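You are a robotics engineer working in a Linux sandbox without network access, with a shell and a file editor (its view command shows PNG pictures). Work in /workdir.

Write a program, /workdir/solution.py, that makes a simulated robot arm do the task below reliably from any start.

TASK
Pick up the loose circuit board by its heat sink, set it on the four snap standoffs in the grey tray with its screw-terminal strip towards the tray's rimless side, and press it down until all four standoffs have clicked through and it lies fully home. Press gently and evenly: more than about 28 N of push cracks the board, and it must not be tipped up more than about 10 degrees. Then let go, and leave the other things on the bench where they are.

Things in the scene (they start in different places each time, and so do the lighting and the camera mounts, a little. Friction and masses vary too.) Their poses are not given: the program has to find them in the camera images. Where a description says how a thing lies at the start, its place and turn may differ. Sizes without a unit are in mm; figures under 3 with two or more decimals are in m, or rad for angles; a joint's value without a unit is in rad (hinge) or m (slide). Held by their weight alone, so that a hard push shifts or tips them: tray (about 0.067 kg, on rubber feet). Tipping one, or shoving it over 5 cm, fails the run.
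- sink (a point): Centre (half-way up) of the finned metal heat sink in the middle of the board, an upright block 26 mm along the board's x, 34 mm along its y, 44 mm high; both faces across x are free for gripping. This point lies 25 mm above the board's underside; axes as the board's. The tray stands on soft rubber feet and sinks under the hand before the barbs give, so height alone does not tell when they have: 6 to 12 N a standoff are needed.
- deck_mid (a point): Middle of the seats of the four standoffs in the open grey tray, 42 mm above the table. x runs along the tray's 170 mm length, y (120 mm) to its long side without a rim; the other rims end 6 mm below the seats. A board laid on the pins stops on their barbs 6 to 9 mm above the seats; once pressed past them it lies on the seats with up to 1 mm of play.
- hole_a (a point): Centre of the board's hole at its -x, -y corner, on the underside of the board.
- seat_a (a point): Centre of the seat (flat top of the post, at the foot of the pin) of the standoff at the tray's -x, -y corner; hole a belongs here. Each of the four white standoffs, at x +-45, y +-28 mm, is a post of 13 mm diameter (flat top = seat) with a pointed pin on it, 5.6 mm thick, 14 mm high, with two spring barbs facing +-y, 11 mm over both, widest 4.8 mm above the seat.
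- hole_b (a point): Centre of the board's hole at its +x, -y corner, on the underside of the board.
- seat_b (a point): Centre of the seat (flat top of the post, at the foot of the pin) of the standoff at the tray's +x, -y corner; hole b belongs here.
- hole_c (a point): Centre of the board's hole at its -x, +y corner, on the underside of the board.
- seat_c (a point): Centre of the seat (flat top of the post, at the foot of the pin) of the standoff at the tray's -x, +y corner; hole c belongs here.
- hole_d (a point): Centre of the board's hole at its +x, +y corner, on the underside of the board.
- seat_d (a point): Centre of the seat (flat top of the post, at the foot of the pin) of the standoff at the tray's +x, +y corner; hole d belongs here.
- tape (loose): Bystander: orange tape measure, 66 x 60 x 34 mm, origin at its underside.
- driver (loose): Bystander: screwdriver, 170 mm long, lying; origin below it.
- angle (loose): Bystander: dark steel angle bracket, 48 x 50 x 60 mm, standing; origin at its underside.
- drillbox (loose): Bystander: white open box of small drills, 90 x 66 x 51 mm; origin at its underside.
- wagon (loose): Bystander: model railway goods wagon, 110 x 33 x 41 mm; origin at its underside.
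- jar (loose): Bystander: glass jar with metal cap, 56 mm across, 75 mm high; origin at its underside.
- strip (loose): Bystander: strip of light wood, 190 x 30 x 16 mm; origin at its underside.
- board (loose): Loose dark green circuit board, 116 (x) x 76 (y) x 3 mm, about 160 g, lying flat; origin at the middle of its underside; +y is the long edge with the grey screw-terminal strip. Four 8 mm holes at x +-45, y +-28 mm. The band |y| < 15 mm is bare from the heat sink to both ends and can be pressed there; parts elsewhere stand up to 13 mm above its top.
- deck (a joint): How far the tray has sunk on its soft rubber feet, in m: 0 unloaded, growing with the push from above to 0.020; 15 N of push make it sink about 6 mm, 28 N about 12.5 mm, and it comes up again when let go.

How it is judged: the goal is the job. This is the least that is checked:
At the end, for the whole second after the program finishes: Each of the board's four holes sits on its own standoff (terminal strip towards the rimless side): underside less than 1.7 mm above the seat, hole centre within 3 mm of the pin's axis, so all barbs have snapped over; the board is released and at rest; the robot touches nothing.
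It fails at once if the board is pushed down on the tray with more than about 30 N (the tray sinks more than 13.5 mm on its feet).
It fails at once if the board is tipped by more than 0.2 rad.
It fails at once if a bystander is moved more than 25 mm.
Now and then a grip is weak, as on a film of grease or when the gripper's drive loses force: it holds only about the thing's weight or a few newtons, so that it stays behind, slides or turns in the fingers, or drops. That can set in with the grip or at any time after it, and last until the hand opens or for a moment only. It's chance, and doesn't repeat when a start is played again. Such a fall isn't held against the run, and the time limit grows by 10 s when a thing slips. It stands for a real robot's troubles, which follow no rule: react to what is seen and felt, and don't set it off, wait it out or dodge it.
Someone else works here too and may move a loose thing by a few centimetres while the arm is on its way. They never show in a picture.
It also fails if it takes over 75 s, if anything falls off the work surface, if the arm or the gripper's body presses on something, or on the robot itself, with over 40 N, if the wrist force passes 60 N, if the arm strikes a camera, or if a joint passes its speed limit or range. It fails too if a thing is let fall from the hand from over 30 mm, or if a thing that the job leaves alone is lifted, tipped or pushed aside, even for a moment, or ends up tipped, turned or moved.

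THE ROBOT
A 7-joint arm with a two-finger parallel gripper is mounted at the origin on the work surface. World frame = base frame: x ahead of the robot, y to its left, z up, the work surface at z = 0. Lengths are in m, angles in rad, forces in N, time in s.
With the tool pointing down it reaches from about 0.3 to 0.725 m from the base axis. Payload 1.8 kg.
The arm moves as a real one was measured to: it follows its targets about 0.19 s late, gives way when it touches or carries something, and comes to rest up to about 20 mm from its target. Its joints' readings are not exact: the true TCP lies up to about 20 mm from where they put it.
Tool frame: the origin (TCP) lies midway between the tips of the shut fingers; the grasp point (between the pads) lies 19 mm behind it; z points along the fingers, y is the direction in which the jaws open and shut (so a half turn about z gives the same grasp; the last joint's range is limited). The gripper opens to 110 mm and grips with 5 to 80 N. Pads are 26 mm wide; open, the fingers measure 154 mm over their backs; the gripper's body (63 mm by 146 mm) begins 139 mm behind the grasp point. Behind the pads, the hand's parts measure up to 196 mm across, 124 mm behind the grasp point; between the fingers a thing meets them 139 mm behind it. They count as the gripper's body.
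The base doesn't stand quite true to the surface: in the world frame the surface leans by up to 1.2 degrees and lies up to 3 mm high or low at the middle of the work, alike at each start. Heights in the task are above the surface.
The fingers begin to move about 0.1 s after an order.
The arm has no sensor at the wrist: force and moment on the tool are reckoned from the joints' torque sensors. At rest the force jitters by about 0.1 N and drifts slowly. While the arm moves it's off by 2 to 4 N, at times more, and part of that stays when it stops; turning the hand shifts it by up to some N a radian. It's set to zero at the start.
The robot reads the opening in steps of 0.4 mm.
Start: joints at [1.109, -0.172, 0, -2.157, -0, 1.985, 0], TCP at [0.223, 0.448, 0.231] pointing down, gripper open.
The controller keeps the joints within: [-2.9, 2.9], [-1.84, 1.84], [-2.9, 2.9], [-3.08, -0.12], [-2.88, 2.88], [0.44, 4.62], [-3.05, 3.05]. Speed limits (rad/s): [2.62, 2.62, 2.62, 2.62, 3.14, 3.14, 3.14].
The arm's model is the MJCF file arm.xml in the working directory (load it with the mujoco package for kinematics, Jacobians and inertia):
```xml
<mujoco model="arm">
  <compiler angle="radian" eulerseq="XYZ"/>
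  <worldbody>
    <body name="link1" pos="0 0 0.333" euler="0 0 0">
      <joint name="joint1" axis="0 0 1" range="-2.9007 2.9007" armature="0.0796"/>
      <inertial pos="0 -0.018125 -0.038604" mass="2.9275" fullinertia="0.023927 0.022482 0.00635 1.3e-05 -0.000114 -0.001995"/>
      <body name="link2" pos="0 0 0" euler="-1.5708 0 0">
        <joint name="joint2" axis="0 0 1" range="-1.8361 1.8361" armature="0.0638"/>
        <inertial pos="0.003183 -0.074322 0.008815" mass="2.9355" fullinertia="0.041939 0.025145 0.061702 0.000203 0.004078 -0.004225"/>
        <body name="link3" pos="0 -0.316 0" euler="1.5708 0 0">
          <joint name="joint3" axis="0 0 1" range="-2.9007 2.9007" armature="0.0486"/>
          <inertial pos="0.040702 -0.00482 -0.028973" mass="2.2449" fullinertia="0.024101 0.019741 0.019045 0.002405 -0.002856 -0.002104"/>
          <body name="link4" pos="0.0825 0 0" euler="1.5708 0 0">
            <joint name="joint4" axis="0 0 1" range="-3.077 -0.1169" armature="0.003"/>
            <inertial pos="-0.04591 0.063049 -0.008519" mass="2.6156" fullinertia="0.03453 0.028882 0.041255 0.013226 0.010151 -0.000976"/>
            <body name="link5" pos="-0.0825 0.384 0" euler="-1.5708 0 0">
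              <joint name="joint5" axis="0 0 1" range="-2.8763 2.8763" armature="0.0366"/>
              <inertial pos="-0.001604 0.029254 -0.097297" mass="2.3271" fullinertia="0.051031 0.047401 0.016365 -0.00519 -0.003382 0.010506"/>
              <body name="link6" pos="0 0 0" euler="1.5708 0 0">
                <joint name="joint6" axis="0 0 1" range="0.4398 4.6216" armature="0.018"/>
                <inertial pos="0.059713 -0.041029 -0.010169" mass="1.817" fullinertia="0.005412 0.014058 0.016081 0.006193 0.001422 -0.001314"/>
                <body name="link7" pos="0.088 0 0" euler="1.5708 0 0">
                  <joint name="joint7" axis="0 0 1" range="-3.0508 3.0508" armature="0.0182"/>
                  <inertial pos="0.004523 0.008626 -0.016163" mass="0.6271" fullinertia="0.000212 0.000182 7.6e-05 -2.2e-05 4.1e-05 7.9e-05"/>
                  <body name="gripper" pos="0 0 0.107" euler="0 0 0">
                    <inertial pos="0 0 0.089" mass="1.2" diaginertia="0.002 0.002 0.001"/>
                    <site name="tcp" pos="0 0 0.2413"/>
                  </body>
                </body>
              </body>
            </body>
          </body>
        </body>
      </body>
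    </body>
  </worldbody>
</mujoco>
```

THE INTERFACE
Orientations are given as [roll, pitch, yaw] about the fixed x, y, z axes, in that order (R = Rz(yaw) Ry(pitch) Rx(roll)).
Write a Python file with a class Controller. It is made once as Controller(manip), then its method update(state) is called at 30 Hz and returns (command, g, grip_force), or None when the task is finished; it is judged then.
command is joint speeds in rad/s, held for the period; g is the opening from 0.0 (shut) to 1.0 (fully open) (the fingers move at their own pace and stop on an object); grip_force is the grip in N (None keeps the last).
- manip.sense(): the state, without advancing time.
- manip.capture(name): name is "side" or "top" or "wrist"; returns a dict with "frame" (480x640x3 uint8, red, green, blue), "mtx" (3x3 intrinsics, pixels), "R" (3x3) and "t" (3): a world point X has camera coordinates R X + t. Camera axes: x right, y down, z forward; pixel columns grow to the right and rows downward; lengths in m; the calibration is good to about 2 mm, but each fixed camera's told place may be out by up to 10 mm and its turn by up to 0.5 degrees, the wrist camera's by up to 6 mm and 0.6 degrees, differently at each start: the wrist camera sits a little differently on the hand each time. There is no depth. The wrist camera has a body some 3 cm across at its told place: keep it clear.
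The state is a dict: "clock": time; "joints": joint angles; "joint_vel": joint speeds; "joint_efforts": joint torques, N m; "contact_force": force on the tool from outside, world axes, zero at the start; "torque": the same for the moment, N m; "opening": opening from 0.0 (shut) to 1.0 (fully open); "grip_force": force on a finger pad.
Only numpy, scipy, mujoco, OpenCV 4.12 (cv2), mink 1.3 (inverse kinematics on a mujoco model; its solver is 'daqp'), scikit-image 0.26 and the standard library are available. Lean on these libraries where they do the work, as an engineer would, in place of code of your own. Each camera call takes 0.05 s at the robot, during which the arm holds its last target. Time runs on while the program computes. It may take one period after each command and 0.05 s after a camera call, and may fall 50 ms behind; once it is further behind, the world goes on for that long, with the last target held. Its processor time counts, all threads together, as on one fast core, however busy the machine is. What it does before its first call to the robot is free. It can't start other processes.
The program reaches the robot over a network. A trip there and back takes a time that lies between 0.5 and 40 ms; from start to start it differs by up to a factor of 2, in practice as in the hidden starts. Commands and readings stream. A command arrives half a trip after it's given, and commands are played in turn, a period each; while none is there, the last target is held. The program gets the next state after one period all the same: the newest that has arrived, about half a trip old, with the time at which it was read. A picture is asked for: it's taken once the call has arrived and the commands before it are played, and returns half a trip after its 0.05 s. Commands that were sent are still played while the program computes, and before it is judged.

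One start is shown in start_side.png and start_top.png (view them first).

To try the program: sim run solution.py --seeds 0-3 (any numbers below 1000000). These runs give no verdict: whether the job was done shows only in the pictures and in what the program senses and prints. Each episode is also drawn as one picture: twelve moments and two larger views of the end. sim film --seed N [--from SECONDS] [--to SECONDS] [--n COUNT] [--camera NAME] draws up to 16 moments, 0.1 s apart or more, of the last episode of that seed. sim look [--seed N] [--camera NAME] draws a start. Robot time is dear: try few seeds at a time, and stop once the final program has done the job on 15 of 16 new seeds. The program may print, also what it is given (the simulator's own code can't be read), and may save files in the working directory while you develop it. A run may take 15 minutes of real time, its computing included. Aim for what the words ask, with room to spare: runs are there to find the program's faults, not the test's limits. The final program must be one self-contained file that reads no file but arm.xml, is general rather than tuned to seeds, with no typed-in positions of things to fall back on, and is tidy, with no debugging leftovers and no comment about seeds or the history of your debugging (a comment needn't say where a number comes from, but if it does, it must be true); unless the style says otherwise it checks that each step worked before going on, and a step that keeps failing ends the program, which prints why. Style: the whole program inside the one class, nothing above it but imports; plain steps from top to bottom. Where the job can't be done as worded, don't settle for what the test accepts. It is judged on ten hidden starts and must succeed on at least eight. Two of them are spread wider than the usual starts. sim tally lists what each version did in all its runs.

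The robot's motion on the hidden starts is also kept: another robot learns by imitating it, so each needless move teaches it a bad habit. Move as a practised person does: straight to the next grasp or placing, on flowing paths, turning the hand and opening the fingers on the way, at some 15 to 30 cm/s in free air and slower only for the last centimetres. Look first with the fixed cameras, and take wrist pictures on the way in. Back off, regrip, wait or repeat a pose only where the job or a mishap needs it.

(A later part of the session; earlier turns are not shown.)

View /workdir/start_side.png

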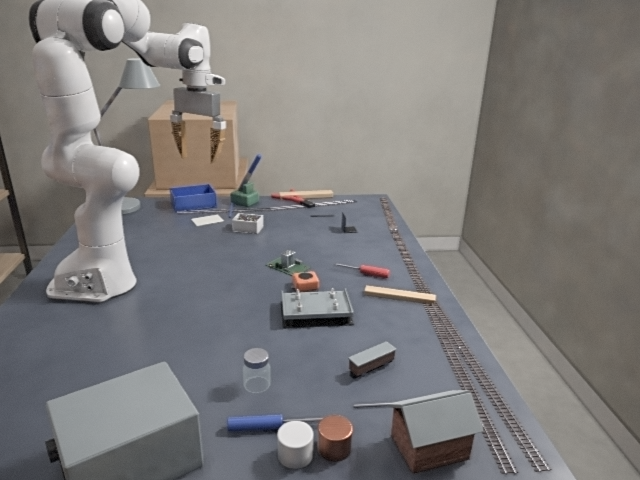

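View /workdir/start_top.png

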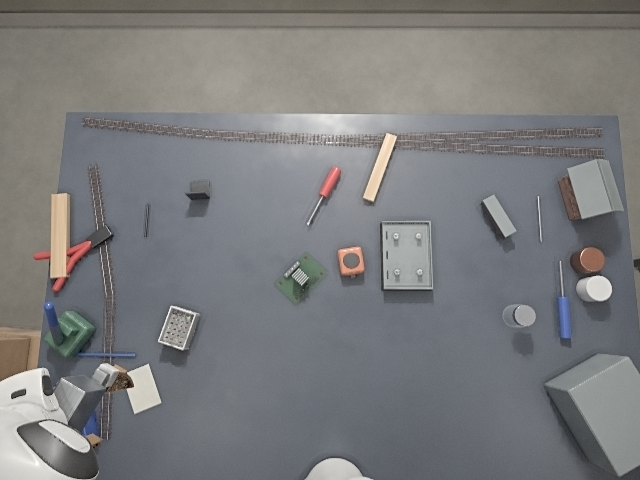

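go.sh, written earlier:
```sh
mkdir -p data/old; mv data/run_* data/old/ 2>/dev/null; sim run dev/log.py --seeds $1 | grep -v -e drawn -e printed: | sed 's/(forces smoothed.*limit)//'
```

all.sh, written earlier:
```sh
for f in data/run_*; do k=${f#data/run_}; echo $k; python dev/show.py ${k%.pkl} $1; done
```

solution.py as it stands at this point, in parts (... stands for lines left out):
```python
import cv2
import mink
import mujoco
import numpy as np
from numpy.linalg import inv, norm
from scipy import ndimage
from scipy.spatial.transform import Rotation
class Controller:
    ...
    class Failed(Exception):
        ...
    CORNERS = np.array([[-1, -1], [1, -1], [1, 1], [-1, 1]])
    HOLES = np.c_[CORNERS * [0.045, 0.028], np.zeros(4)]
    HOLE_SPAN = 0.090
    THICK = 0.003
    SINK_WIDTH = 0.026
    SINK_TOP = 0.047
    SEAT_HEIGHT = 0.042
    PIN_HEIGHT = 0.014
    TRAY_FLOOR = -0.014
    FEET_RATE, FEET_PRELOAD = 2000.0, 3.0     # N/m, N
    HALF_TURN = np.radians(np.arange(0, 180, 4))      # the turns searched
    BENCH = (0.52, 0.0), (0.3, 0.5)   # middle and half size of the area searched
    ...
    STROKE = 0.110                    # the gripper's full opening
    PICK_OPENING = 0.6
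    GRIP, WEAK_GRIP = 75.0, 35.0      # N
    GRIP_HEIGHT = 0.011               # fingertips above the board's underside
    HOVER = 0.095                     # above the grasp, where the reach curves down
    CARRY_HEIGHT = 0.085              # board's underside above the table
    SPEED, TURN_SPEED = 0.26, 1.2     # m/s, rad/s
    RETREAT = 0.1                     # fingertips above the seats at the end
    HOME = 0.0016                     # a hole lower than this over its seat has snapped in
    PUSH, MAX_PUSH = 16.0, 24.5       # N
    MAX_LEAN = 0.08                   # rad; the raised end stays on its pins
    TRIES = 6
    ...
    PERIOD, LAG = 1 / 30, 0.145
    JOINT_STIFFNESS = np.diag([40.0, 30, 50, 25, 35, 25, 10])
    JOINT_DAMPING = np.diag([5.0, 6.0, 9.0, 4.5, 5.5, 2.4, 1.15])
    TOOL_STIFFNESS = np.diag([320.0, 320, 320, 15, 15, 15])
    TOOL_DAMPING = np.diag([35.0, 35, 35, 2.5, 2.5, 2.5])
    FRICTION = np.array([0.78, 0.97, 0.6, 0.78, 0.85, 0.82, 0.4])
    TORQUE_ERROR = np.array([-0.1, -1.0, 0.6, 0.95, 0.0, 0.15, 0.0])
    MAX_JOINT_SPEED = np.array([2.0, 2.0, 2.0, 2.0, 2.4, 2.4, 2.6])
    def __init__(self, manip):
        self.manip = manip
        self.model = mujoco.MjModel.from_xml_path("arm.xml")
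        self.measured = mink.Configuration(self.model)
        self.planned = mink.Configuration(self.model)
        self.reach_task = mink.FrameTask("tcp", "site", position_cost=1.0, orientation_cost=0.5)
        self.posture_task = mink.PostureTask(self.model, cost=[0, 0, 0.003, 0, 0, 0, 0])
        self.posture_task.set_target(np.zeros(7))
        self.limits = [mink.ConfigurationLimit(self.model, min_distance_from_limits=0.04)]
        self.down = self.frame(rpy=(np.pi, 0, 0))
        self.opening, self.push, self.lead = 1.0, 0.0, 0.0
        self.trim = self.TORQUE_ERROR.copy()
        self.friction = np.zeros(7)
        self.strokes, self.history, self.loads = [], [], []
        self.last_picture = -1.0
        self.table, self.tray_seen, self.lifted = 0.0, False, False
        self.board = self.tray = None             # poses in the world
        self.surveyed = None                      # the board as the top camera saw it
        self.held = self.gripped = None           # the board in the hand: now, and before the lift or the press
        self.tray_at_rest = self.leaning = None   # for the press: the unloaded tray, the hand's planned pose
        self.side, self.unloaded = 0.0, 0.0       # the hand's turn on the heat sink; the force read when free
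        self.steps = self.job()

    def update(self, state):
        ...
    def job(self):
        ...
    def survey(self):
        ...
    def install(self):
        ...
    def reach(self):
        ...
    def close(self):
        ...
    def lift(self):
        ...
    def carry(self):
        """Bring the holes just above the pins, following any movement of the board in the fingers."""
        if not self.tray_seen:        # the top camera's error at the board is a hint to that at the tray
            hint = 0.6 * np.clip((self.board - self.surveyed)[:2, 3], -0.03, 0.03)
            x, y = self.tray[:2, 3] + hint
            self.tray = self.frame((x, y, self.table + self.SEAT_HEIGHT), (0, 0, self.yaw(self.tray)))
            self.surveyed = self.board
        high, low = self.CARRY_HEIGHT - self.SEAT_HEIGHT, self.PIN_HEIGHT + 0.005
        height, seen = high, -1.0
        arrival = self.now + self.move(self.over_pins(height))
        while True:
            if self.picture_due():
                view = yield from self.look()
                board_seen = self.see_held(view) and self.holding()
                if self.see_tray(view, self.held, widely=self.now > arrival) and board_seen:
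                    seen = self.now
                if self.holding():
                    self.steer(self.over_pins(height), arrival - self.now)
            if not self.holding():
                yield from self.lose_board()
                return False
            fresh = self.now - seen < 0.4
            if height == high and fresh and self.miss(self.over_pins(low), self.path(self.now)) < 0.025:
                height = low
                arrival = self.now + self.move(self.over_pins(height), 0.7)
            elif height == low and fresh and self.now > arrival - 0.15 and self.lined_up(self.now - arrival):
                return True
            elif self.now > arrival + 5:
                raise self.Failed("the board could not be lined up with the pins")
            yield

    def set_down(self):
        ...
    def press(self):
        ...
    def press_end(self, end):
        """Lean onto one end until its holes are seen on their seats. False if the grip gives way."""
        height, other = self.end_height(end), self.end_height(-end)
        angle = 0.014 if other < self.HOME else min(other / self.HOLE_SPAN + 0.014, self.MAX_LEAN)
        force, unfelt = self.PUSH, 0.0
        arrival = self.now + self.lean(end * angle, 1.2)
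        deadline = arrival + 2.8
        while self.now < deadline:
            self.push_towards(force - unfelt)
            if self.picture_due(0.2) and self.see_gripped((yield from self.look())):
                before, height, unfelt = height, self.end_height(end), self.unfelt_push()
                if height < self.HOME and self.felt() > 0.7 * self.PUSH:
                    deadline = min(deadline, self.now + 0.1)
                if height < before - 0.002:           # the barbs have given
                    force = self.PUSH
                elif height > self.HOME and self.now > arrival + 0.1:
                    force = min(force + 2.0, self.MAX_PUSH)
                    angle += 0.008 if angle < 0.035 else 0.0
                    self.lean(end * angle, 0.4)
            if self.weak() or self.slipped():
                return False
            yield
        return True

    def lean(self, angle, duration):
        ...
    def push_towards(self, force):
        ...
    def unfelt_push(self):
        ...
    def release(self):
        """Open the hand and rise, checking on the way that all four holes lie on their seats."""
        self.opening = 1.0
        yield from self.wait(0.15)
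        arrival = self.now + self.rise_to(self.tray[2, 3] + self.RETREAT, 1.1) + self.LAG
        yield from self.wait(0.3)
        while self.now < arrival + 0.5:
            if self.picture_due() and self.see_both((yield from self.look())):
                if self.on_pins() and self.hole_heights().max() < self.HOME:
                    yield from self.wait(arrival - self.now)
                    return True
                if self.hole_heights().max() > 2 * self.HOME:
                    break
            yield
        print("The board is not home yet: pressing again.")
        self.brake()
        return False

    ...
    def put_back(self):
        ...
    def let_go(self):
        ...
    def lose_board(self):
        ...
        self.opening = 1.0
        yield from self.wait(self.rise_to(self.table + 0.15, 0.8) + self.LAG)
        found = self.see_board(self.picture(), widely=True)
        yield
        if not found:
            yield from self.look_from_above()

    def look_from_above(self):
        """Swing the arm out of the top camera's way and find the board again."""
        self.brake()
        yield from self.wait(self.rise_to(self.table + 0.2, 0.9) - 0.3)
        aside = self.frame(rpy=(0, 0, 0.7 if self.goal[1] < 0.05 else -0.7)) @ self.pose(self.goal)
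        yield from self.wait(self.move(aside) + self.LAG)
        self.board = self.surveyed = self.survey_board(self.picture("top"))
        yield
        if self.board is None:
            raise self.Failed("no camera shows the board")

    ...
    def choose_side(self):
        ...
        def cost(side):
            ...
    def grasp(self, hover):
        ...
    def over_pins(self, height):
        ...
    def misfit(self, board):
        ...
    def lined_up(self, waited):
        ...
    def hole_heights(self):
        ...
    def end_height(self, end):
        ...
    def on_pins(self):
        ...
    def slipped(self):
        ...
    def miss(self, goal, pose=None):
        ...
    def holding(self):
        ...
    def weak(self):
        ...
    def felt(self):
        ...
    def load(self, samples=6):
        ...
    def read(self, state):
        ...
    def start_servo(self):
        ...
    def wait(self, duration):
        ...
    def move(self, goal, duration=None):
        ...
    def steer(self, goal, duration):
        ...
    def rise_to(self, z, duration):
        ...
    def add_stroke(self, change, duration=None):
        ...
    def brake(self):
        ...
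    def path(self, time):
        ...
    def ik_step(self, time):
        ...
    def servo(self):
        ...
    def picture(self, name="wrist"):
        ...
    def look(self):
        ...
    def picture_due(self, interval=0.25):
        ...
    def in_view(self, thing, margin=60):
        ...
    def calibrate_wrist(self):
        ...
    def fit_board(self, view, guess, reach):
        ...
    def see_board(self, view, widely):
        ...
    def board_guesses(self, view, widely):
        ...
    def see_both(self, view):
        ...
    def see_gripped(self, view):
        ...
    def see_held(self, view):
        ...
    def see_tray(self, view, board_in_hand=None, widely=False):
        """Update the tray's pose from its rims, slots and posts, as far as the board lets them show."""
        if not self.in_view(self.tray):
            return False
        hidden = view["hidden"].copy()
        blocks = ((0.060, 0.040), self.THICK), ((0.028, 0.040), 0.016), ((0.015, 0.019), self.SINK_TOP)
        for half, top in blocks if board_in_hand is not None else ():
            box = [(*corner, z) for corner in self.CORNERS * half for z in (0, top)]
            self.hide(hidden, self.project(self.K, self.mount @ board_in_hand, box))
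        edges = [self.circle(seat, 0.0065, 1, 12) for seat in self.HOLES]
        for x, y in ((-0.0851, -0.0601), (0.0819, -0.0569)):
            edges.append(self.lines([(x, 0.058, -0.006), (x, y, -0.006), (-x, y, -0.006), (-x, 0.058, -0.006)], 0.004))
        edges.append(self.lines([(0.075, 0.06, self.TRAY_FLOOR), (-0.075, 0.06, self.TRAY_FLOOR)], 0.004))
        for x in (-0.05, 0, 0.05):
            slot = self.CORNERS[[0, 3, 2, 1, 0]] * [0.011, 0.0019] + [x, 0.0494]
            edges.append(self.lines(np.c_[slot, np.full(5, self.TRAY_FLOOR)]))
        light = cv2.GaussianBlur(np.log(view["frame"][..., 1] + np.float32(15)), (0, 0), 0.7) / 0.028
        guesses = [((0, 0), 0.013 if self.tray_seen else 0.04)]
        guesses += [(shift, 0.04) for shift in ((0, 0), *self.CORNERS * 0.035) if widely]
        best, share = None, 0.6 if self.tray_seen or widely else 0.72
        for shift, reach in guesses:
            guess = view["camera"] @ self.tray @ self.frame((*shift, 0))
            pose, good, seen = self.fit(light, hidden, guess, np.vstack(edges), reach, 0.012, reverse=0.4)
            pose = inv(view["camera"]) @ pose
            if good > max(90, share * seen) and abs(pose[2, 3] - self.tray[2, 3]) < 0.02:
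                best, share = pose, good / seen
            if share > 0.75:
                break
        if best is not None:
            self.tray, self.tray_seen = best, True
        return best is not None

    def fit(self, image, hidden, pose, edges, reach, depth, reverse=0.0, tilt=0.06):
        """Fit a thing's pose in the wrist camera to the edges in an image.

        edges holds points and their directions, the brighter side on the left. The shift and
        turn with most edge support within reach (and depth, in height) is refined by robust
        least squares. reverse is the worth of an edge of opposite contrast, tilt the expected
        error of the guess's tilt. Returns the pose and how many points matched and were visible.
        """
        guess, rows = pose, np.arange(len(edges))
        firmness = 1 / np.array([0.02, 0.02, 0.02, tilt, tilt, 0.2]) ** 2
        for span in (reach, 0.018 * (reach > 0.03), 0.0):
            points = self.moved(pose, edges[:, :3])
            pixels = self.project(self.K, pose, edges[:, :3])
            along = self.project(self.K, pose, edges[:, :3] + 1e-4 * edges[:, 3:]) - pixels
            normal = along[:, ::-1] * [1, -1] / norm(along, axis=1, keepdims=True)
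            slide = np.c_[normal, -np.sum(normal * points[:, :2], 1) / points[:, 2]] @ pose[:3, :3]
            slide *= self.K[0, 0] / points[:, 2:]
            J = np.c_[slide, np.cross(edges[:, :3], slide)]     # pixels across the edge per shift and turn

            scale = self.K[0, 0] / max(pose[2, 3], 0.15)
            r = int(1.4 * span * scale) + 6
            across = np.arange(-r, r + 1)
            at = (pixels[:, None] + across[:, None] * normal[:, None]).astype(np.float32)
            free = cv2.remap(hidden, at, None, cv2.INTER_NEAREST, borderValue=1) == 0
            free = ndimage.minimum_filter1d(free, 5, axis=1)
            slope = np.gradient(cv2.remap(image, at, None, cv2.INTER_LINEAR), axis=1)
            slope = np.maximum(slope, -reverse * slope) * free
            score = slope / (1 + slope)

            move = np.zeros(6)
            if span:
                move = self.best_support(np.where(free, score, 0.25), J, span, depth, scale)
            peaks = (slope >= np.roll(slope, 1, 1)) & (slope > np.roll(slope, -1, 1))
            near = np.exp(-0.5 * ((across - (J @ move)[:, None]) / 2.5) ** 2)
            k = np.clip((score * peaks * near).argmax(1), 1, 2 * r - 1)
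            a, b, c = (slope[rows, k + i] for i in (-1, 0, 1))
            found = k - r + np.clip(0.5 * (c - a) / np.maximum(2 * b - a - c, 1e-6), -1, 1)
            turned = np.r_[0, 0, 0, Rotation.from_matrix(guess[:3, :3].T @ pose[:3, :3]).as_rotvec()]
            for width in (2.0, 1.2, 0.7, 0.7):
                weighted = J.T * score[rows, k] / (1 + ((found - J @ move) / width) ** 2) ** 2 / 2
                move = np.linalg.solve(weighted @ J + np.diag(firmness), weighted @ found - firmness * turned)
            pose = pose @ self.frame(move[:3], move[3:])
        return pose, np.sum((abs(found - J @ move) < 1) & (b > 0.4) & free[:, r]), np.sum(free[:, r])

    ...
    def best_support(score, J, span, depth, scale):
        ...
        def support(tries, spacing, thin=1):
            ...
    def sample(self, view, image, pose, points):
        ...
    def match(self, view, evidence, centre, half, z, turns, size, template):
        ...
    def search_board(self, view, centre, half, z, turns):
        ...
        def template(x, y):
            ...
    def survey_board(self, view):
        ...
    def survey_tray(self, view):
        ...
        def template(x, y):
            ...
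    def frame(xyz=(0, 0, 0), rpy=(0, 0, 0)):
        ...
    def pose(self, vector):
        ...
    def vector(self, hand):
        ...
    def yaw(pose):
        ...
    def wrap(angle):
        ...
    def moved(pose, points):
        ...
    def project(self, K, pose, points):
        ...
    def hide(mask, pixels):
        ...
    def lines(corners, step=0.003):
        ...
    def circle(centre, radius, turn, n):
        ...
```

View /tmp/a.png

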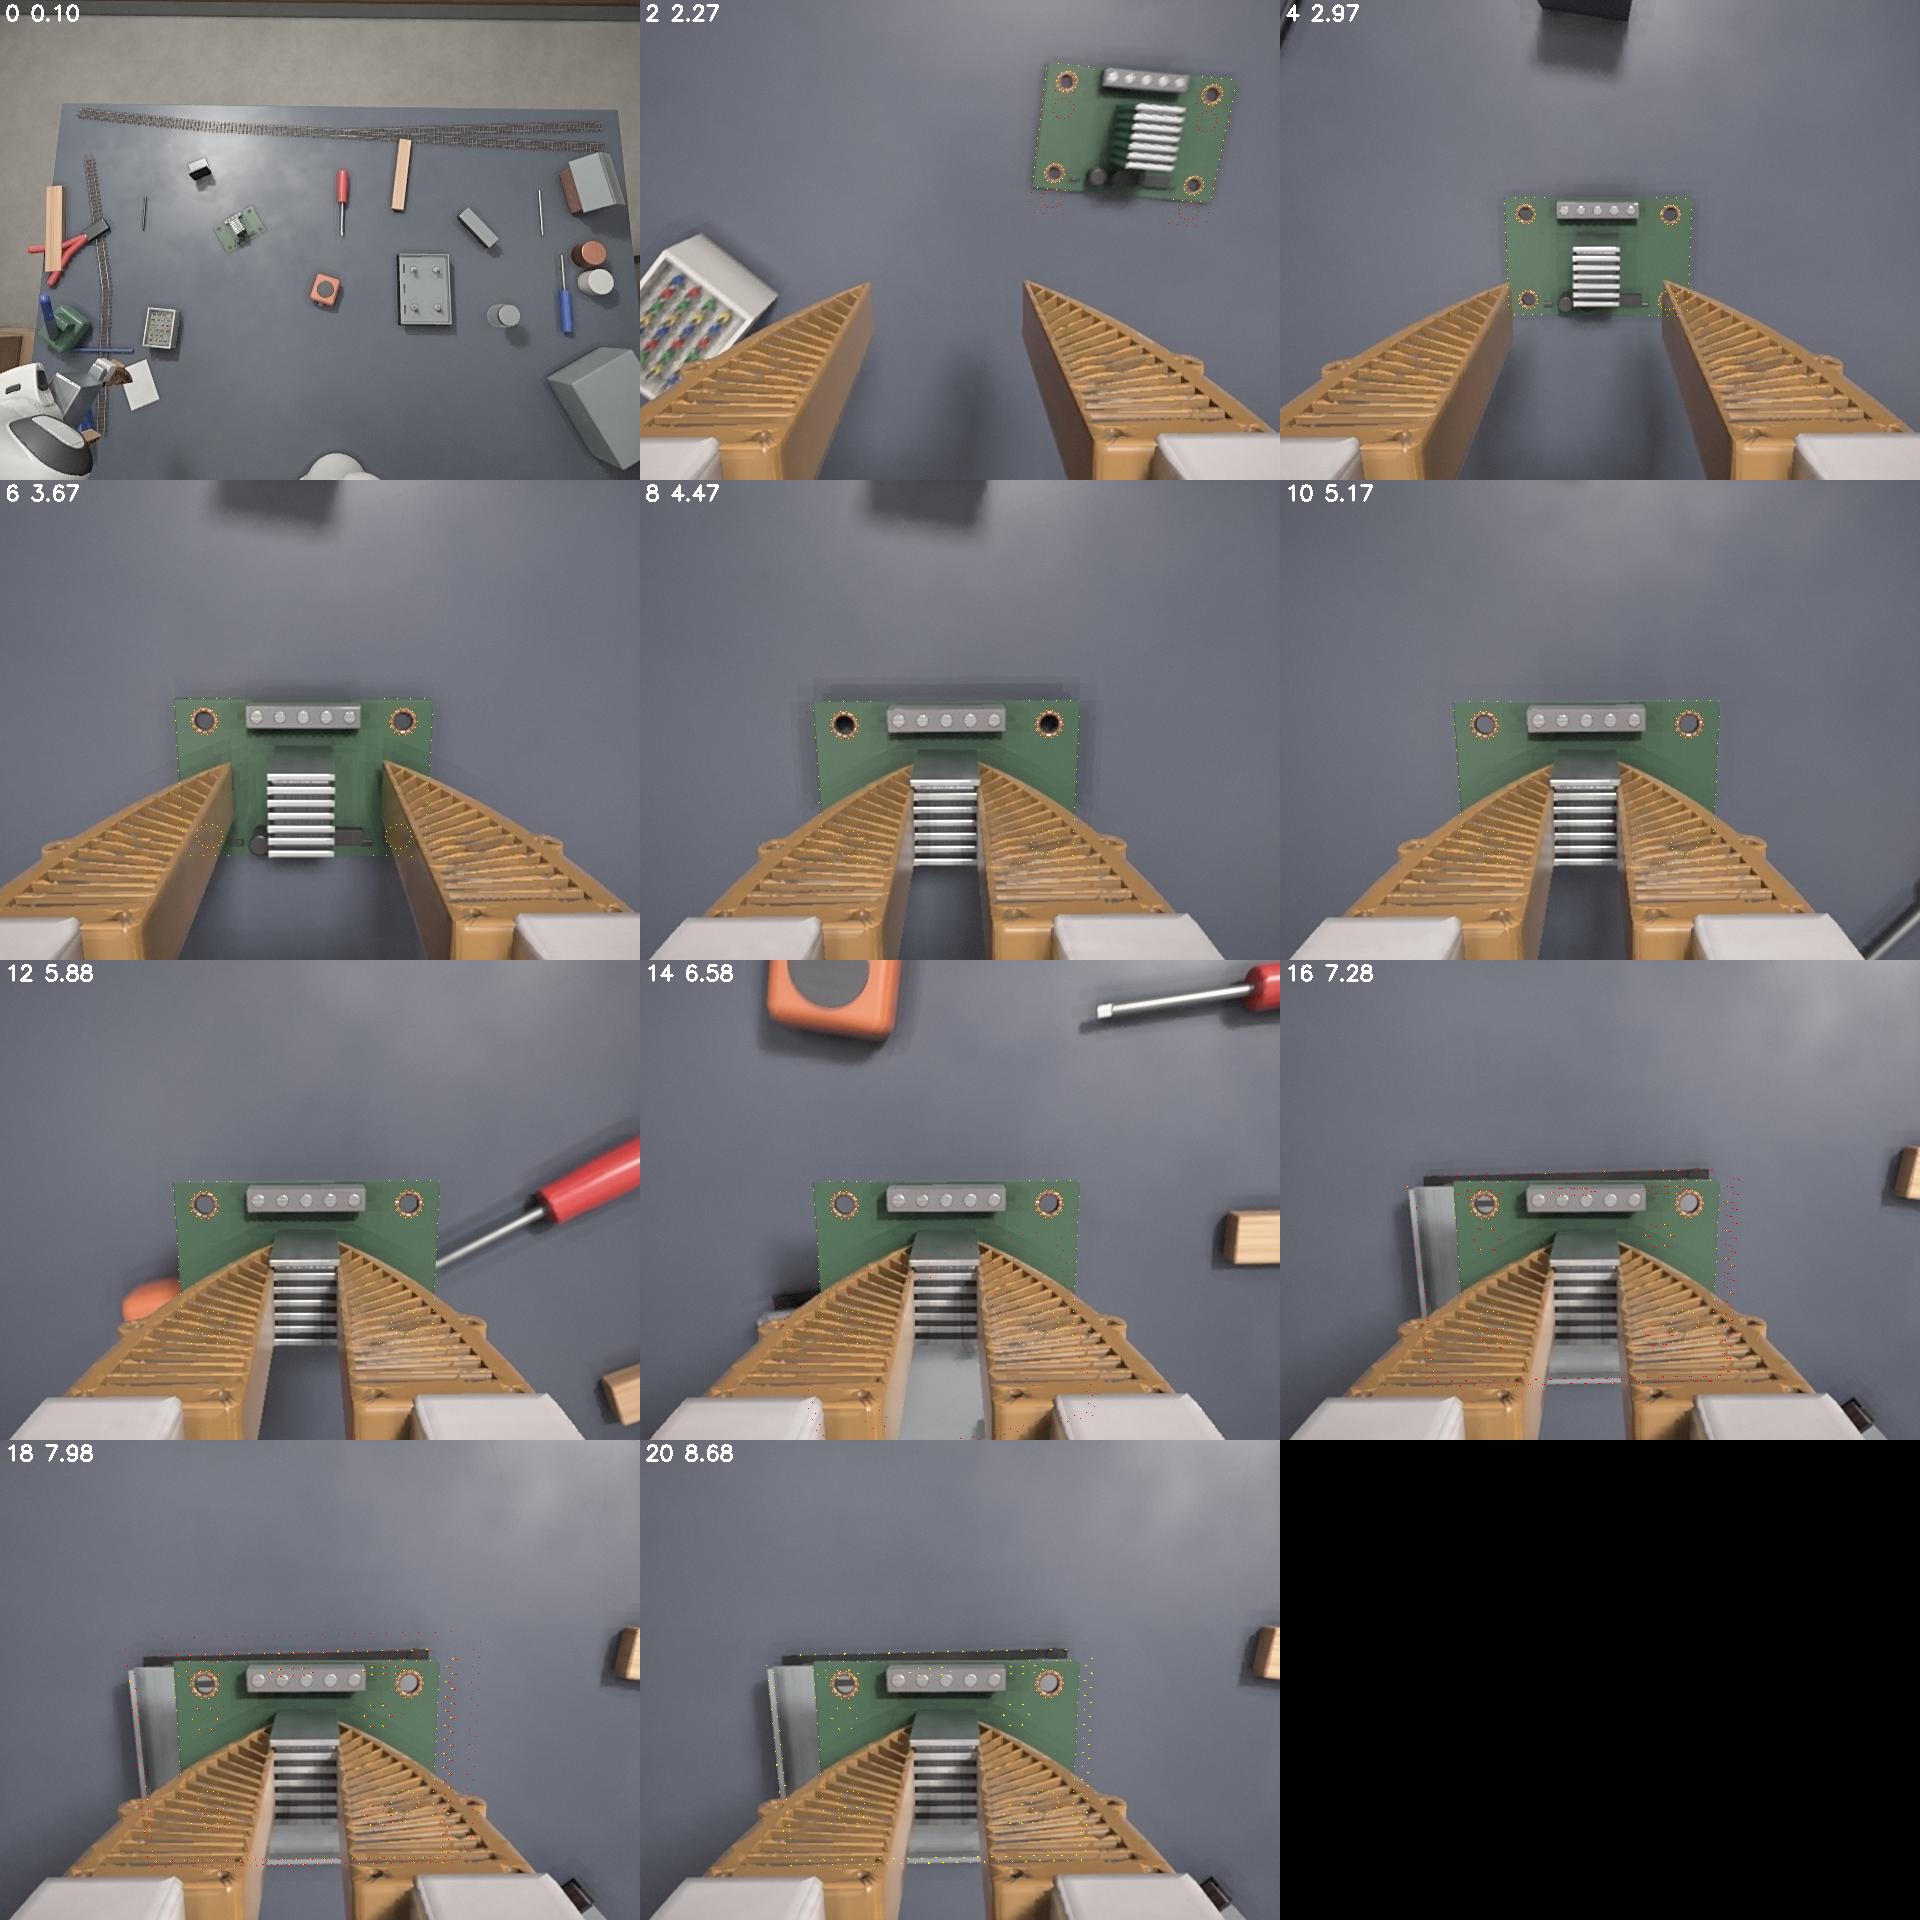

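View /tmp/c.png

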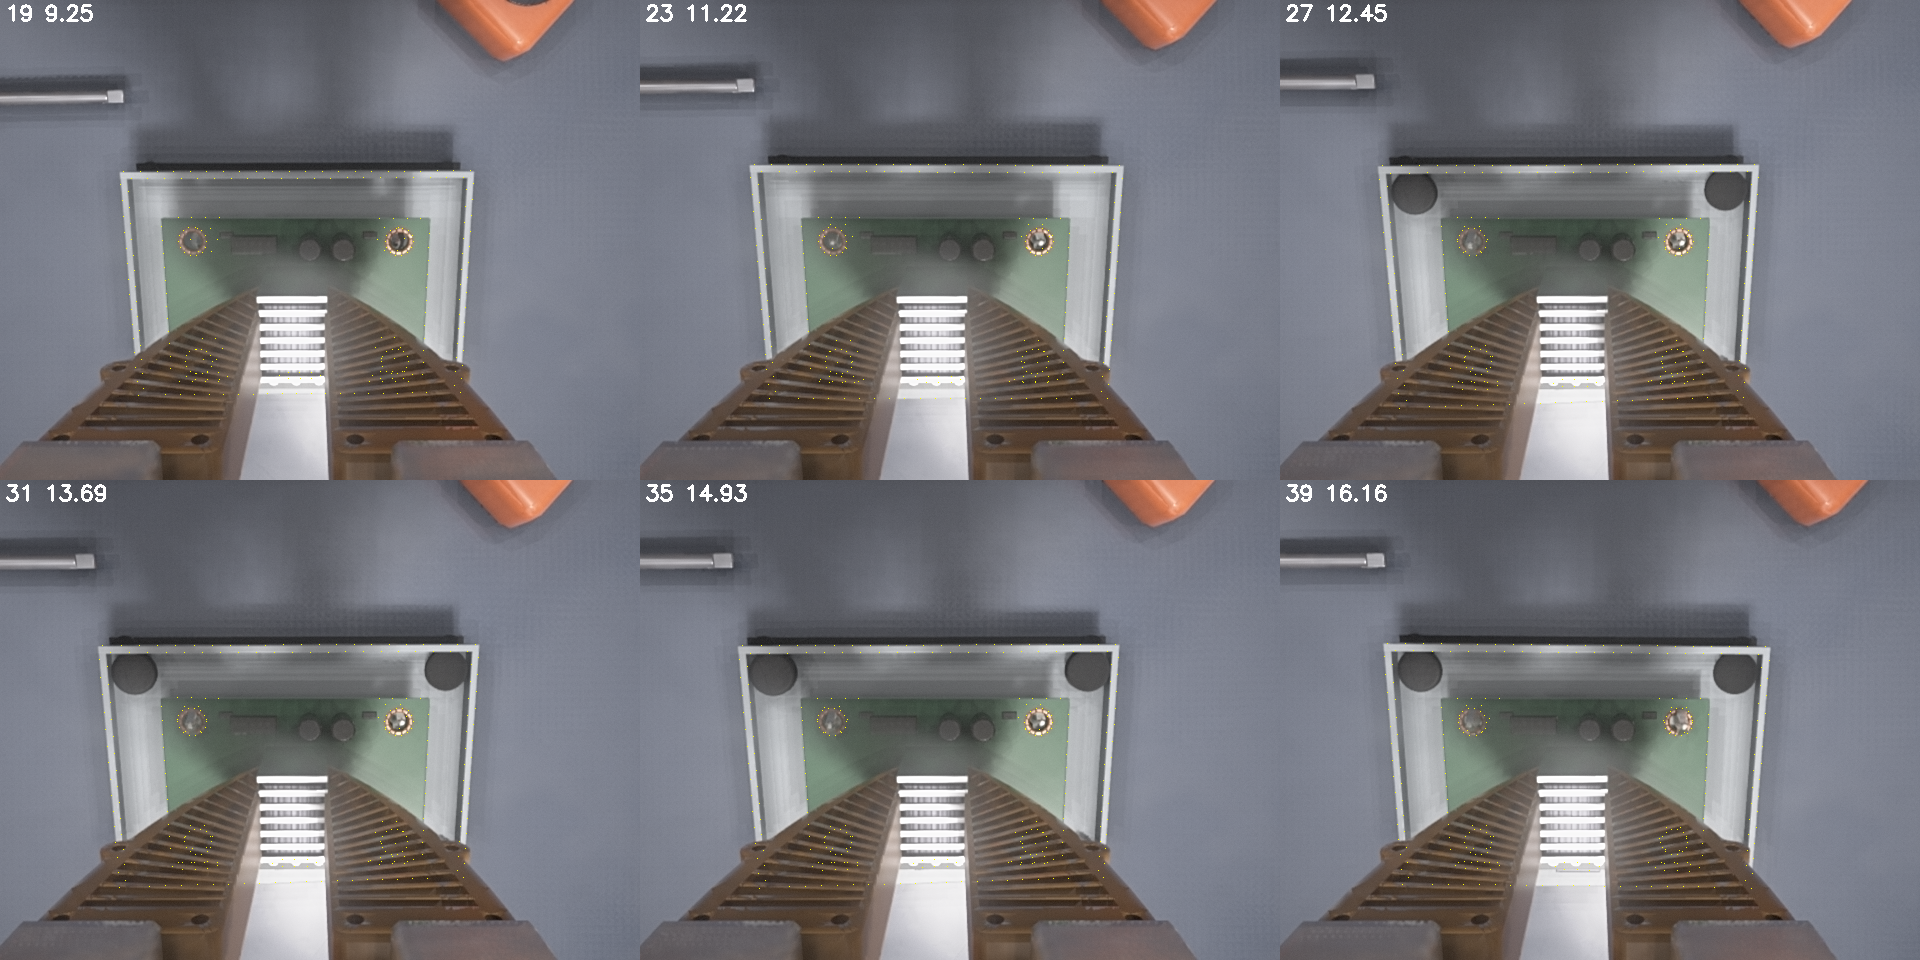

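```bash
cd /workdir && cp solution.py dev/sol_v10.py && python - <<'E'
s=open('solution.py').read()
def rep(a,b):
    global s
    assert s.count(a)==1,a
    s=s.replace(a,b)
a=s.index("        best, share = None, 0.6 if"); b=s.index("    def fit(self")
s=s[:a]+'''        best, most, share = None, 45, 0.6 if self.tray_seen or widely else 0.72
        for shift, reach in guesses:
            guess = view["camera"] @ self.tray @ self.frame((*shift, 0))
            pose, good, seen = self.fit(light, hidden, guess, np.vstack(edges), reach, 0.012, reverse=0.4)
            pose = inv(view["camera"]) @ pose
            if good > max(most, share * seen) and abs(pose[2, 3] - self.tray[2, 3]) < 0.02:
                best, most = pose, good
                if good > max(90, 0.75 * seen):
                    break
        if most > 90:
            self.tray, self.tray_seen = best, True
        elif best is not None and (widely or not self.tray_seen):     # a glimpse only tells where to head
            self.tray = self.frame((*(best - self.tray)[:2, 3], 0)) @ self.tray
        return most > 90

'''+s[b:]
rep('''        arrival = self.now + self.move(self.over_pins(height))
        while True:
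''','''        arrival = self.now + self.move(self.over_pins(height))
        deadline = arrival + 15
        while self.now < deadline:
''')
rep('''            elif self.now > arrival + 5:
                raise self.Failed("the board could not be lined up with the pins")
            yield
''','''            elif self.now > max(arrival, seen) + 1.4:
                yield from self.look_past_board()
                height = high
                arrival = self.now + self.move(self.over_pins(height))
            yield
        raise self.Failed("the board could not be lined up with the pins")
''')
rep('''    def look_from_above(self):''','''    def look_past_board(self):
        """Draw the held board aside, so that the wrist camera sees the tray beyond it."""
        print("The board hides the tray: looking past it.")
        aside = self.over_pins(self.CARRY_HEIGHT - self.SEAT_HEIGHT) @ self.frame((-0.06, 0, 0))
        yield from self.wait(self.rise_to(aside[2, 3], 0.5) - 0.2)
        yield from self.wait(self.move(aside) + self.LAG)
        self.see_tray(self.picture(), self.held, widely=True)

    def look_from_above(self):''')
rep('''                if height < self.HOME and self.felt() > 0.7 * self.PUSH:
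                    deadline = min(deadline, self.now + 0.1)
                if height < before - 0.002:           # the barbs have given
                    force = self.PUSH
                elif height > self.HOME and self.now > arrival + 0.1:
''','''                seated = height < self.HOME or before - 0.0005 < height < 2 * self.HOME     # low, or come to a stop
                if seated and self.felt() + unfelt > 0.75 * self.first_push:
                    deadline = min(deadline, self.now + 0.1)
                if height < before - 0.002:           # the barbs have given
                    force = self.first_push
                elif not seated and self.now > arrival + 0.1:
''')
rep("force, unfelt = self.PUSH, 0.0","force, unfelt = self.first_push, 0.0")
rep('''        print("The board is not home yet: pressing again.")
''','''        print("The board is not home yet: pressing again.")
        self.first_push = min(self.first_push + 3.0, self.MAX_PUSH)
''')
rep('''        self.opening, self.push, self.lead = 1.0, 0.0, 0.0
''','''        self.opening, self.push, self.first_push, self.lead = 1.0, 0.0, self.PUSH, 0.0
''')
rep("angle = 0.014 if other < self.HOME else","angle = 0.014 if other < 2 * self.HOME else")
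open('solution.py','w').write(s)
E
cat >> dev/fault.py <<'E'
    def survey(s):
        yield from super().survey()
        if MODE[0]=='tray':
            a=np.random.default_rng(int(abs(s.board[0,3])*1e4)).uniform(0,6.28); s.tray[:2,3]+=float(MODE[1])*np.array([np.cos(a),np.sin(a)])
    def see_tray(s,view,board_in_hand=None,widely=False):
        if MODE[0]=='tray' and board_in_hand is None: return False
        return super().see_tray(view,board_in_hand,widely)
E
export OMP_NUM_THREADS=1; sh dev/go.sh 105-106; sh dev/all.sh b; python dev/show.py 265_-194 f 6.5 9 | grep tray
```

```text
seed 105: ran (14.55 s, 0.48 s of it while the program computed)
  peaks : {'wrist_N': 13.69, 'joint_speed': 0.35}; upsets: ['board was moved 29 mm at 2.1 s']
    Done: the board lies home, its highest hole 0.3 mm over the seat.
    log 265_-194
seed 106: ran (15.59 s, 0.33 s of it while the program computed)
  peaks : {'wrist_N': 15.29, 'joint_speed': 0.51}
    Done: the board lies home, its highest hole 0.8 mm over the seat.
    log -143_151
2 run
-143_151.pkl
9.82 True [8.3 8.2 8.3 8.5] z 47.5 F 1.5 push 0.0 [ 0.7  0.3 10.7  4.7] misfit 0.4
10.11 True [8.1 8.  8.  8.2] z 47.4 F 3.0 push 4.7 [ 0.7  0.3 10.7  4.8] misfit 0.3
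10.43 True [8.2 7.  7.2 8.3] z 44.9 F 9.5 push 9.3 [ 0.7  0.2 10.6 16.6] misfit 0.5
10.74 True [10.3  6.3  6.3 10.3] z 41.6 F 15.1 push 10.9 [ 0.7  0.1 10.5 46. ] misfit 0.6
11.03 True [7.2 1.5 1.9 7.6] z 41.5 F 14.4 push 12.7 [ 0.6  0.1 10.4 65.2] misfit 0.6
11.34 True [7.  1.7 2.1 7.4] z 40.3 F 17.7 push 11.2 [ 0.6  0.1 10.4 62.5] misfit 0.7
11.62 True [6.9 1.8 2.3 7.4] z 40.6 F 16.5 push 10.7 [ 0.6  0.1 10.4 61. ] misfit 0.7
11.94 True [6.4 1.9 2.4 6.9] z 41.6 F 15.5 push 10.9 [ 0.6  0.1 10.3 50.3] misfit 0.7
12.26 True [2.6 1.7 1.8 2.7] z 42.2 F 16.5 push 10.8 [ 0.6  0.2 10.5 13.8] misfit 0.9
12.57 True [-0.7  1.   1.3 -0.4] z 42.4 F 14.4 push 12.2 [  0.5   0.2  10.6 -15. ] misfit 0.4
13.46 True [ 0.8 -0.1 -0.1  0.8] z 47.5 F 1.4 push 0.0 [ 0.5  0.2 10.6  1.8] misfit 1.5
265_-194.pkl
9.45 True [8.6 8.4 8.4 8.6] z 41.6 F 3.2 push 0.0 [-1.4 -0.4 10.  -1.2] misfit 0.7
9.73 True [8.5 8.4 8.3 8.4] z 41.5 F 3.2 push 4.7 [-1.4 -0.4 10.  -2.8] misfit 0.6
10.05 True [8.1 5.5 5.4 8.1] z 39.4 F 9.2 push 9.3 [-1.4 -0.3  9.9 28.4] misfit 1.1
10.37 True [6.3 1.  0.9 6.2] z 38.8 F 13.8 push 11.1 [-1.4 -0.4 10.  56.1] misfit 0.6
10.65 True [ 6.8 -0.2 -0.2  6.8] z 36.0 F 16.9 push 11.2 [-1.4 -0.3 10.  76.6] misfit 0.9
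10.97 True [ 6.7  0.1 -0.2  6.4] z 36.2 F 15.5 push 11.4 [-1.4 -0.4  9.9 72.5] misfit 0.8
11.25 True [ 2.1  0.1 -0.2  1.9] z 36.6 F 16.2 push 11.8 [-1.5 -0.2  9.8 28.5] misfit 1.3
11.57 True [0.3 0.9 0.7 0. ] z 36.0 F 16.9 push 12.0 [-1.5 -0.5  9.7 -7.4] misfit 1.5
12.38 True [-0.3 -0.3  0.3  0.3] z 41.9 F 1.1 push 0.0 [ -1.5  -0.5   9.7 -20.6] misfit 1.5
14 6.58 tray 0.04 3 5 [ 481.5 -208.8   42.8    0.3    0.2    5.4] in hand [-79.4  -7.   61.1 179.8  -0.3]
15 6.92 tray 0.04 51 51 [ 463.9 -228.6   44.4   -0.    -0.     0.9] in hand [-42.  -15.4  59.6 179.5   0.1]
16 7.28 tray 0.04 88 122 [ 466.8 -221.7   55.4   -0.9   -0.6    1.1] in hand [-24.4  -8.4  47.7 178.6   0.8]
16 7.28 tray 0.04 88 122 [ 466.8 -221.7   55.4   -0.9   -0.6    1.1] in hand [-24.4  -8.4  47.7 178.6   0.8]
16 7.28 tray 0.04 87 117 [ 466.6 -221.7   55.1   -1.1   -0.7    1.1] in hand [-24.5  -8.6  48.  178.4   0.9]
16 7.28 tray 0.04 88 122 [ 466.8 -221.7   55.5   -0.9   -0.6    1.1] in hand [-24.4  -8.4  47.7 178.6   0.8]
16 7.28 tray 0.04 87 116 [ 466.7 -221.7   55.2   -1.    -0.7    1.1] in hand [-24.5  -8.5  47.9 178.4   0.8]
16 7.28 tray 0.04 88 122 [ 466.9 -221.7   55.5   -0.8   -0.6    1.1] in hand [-24.4  -8.3  47.6 178.6   0.7]
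17 7.64 tray 0.04 156 156 [ 461.3 -229.    41.7   -0.7   -0.7    1.2] in hand [-14.2  -6.3  61.5 178.7   0.9]
18 7.99 tray 0.013 172 172 [ 461.1 -228.8   41.2   -0.7   -0.5    1.1] in hand [ -9.1  -3.6  59.3 178.7   0.6]
19 8.34 tray 0.013 166 171 [ 461.5 -227.4   41.2   -0.7   -0.3    1.2] in hand [ -3.8   0.6  32.3 179.    0.2]
20 8.69 tray 0.013 171 171 [ 461.4 -227.    41.4   -0.7   -0.4    1.2] in hand [ -2.6  -0.7  28.1 179.1   0.2]
```

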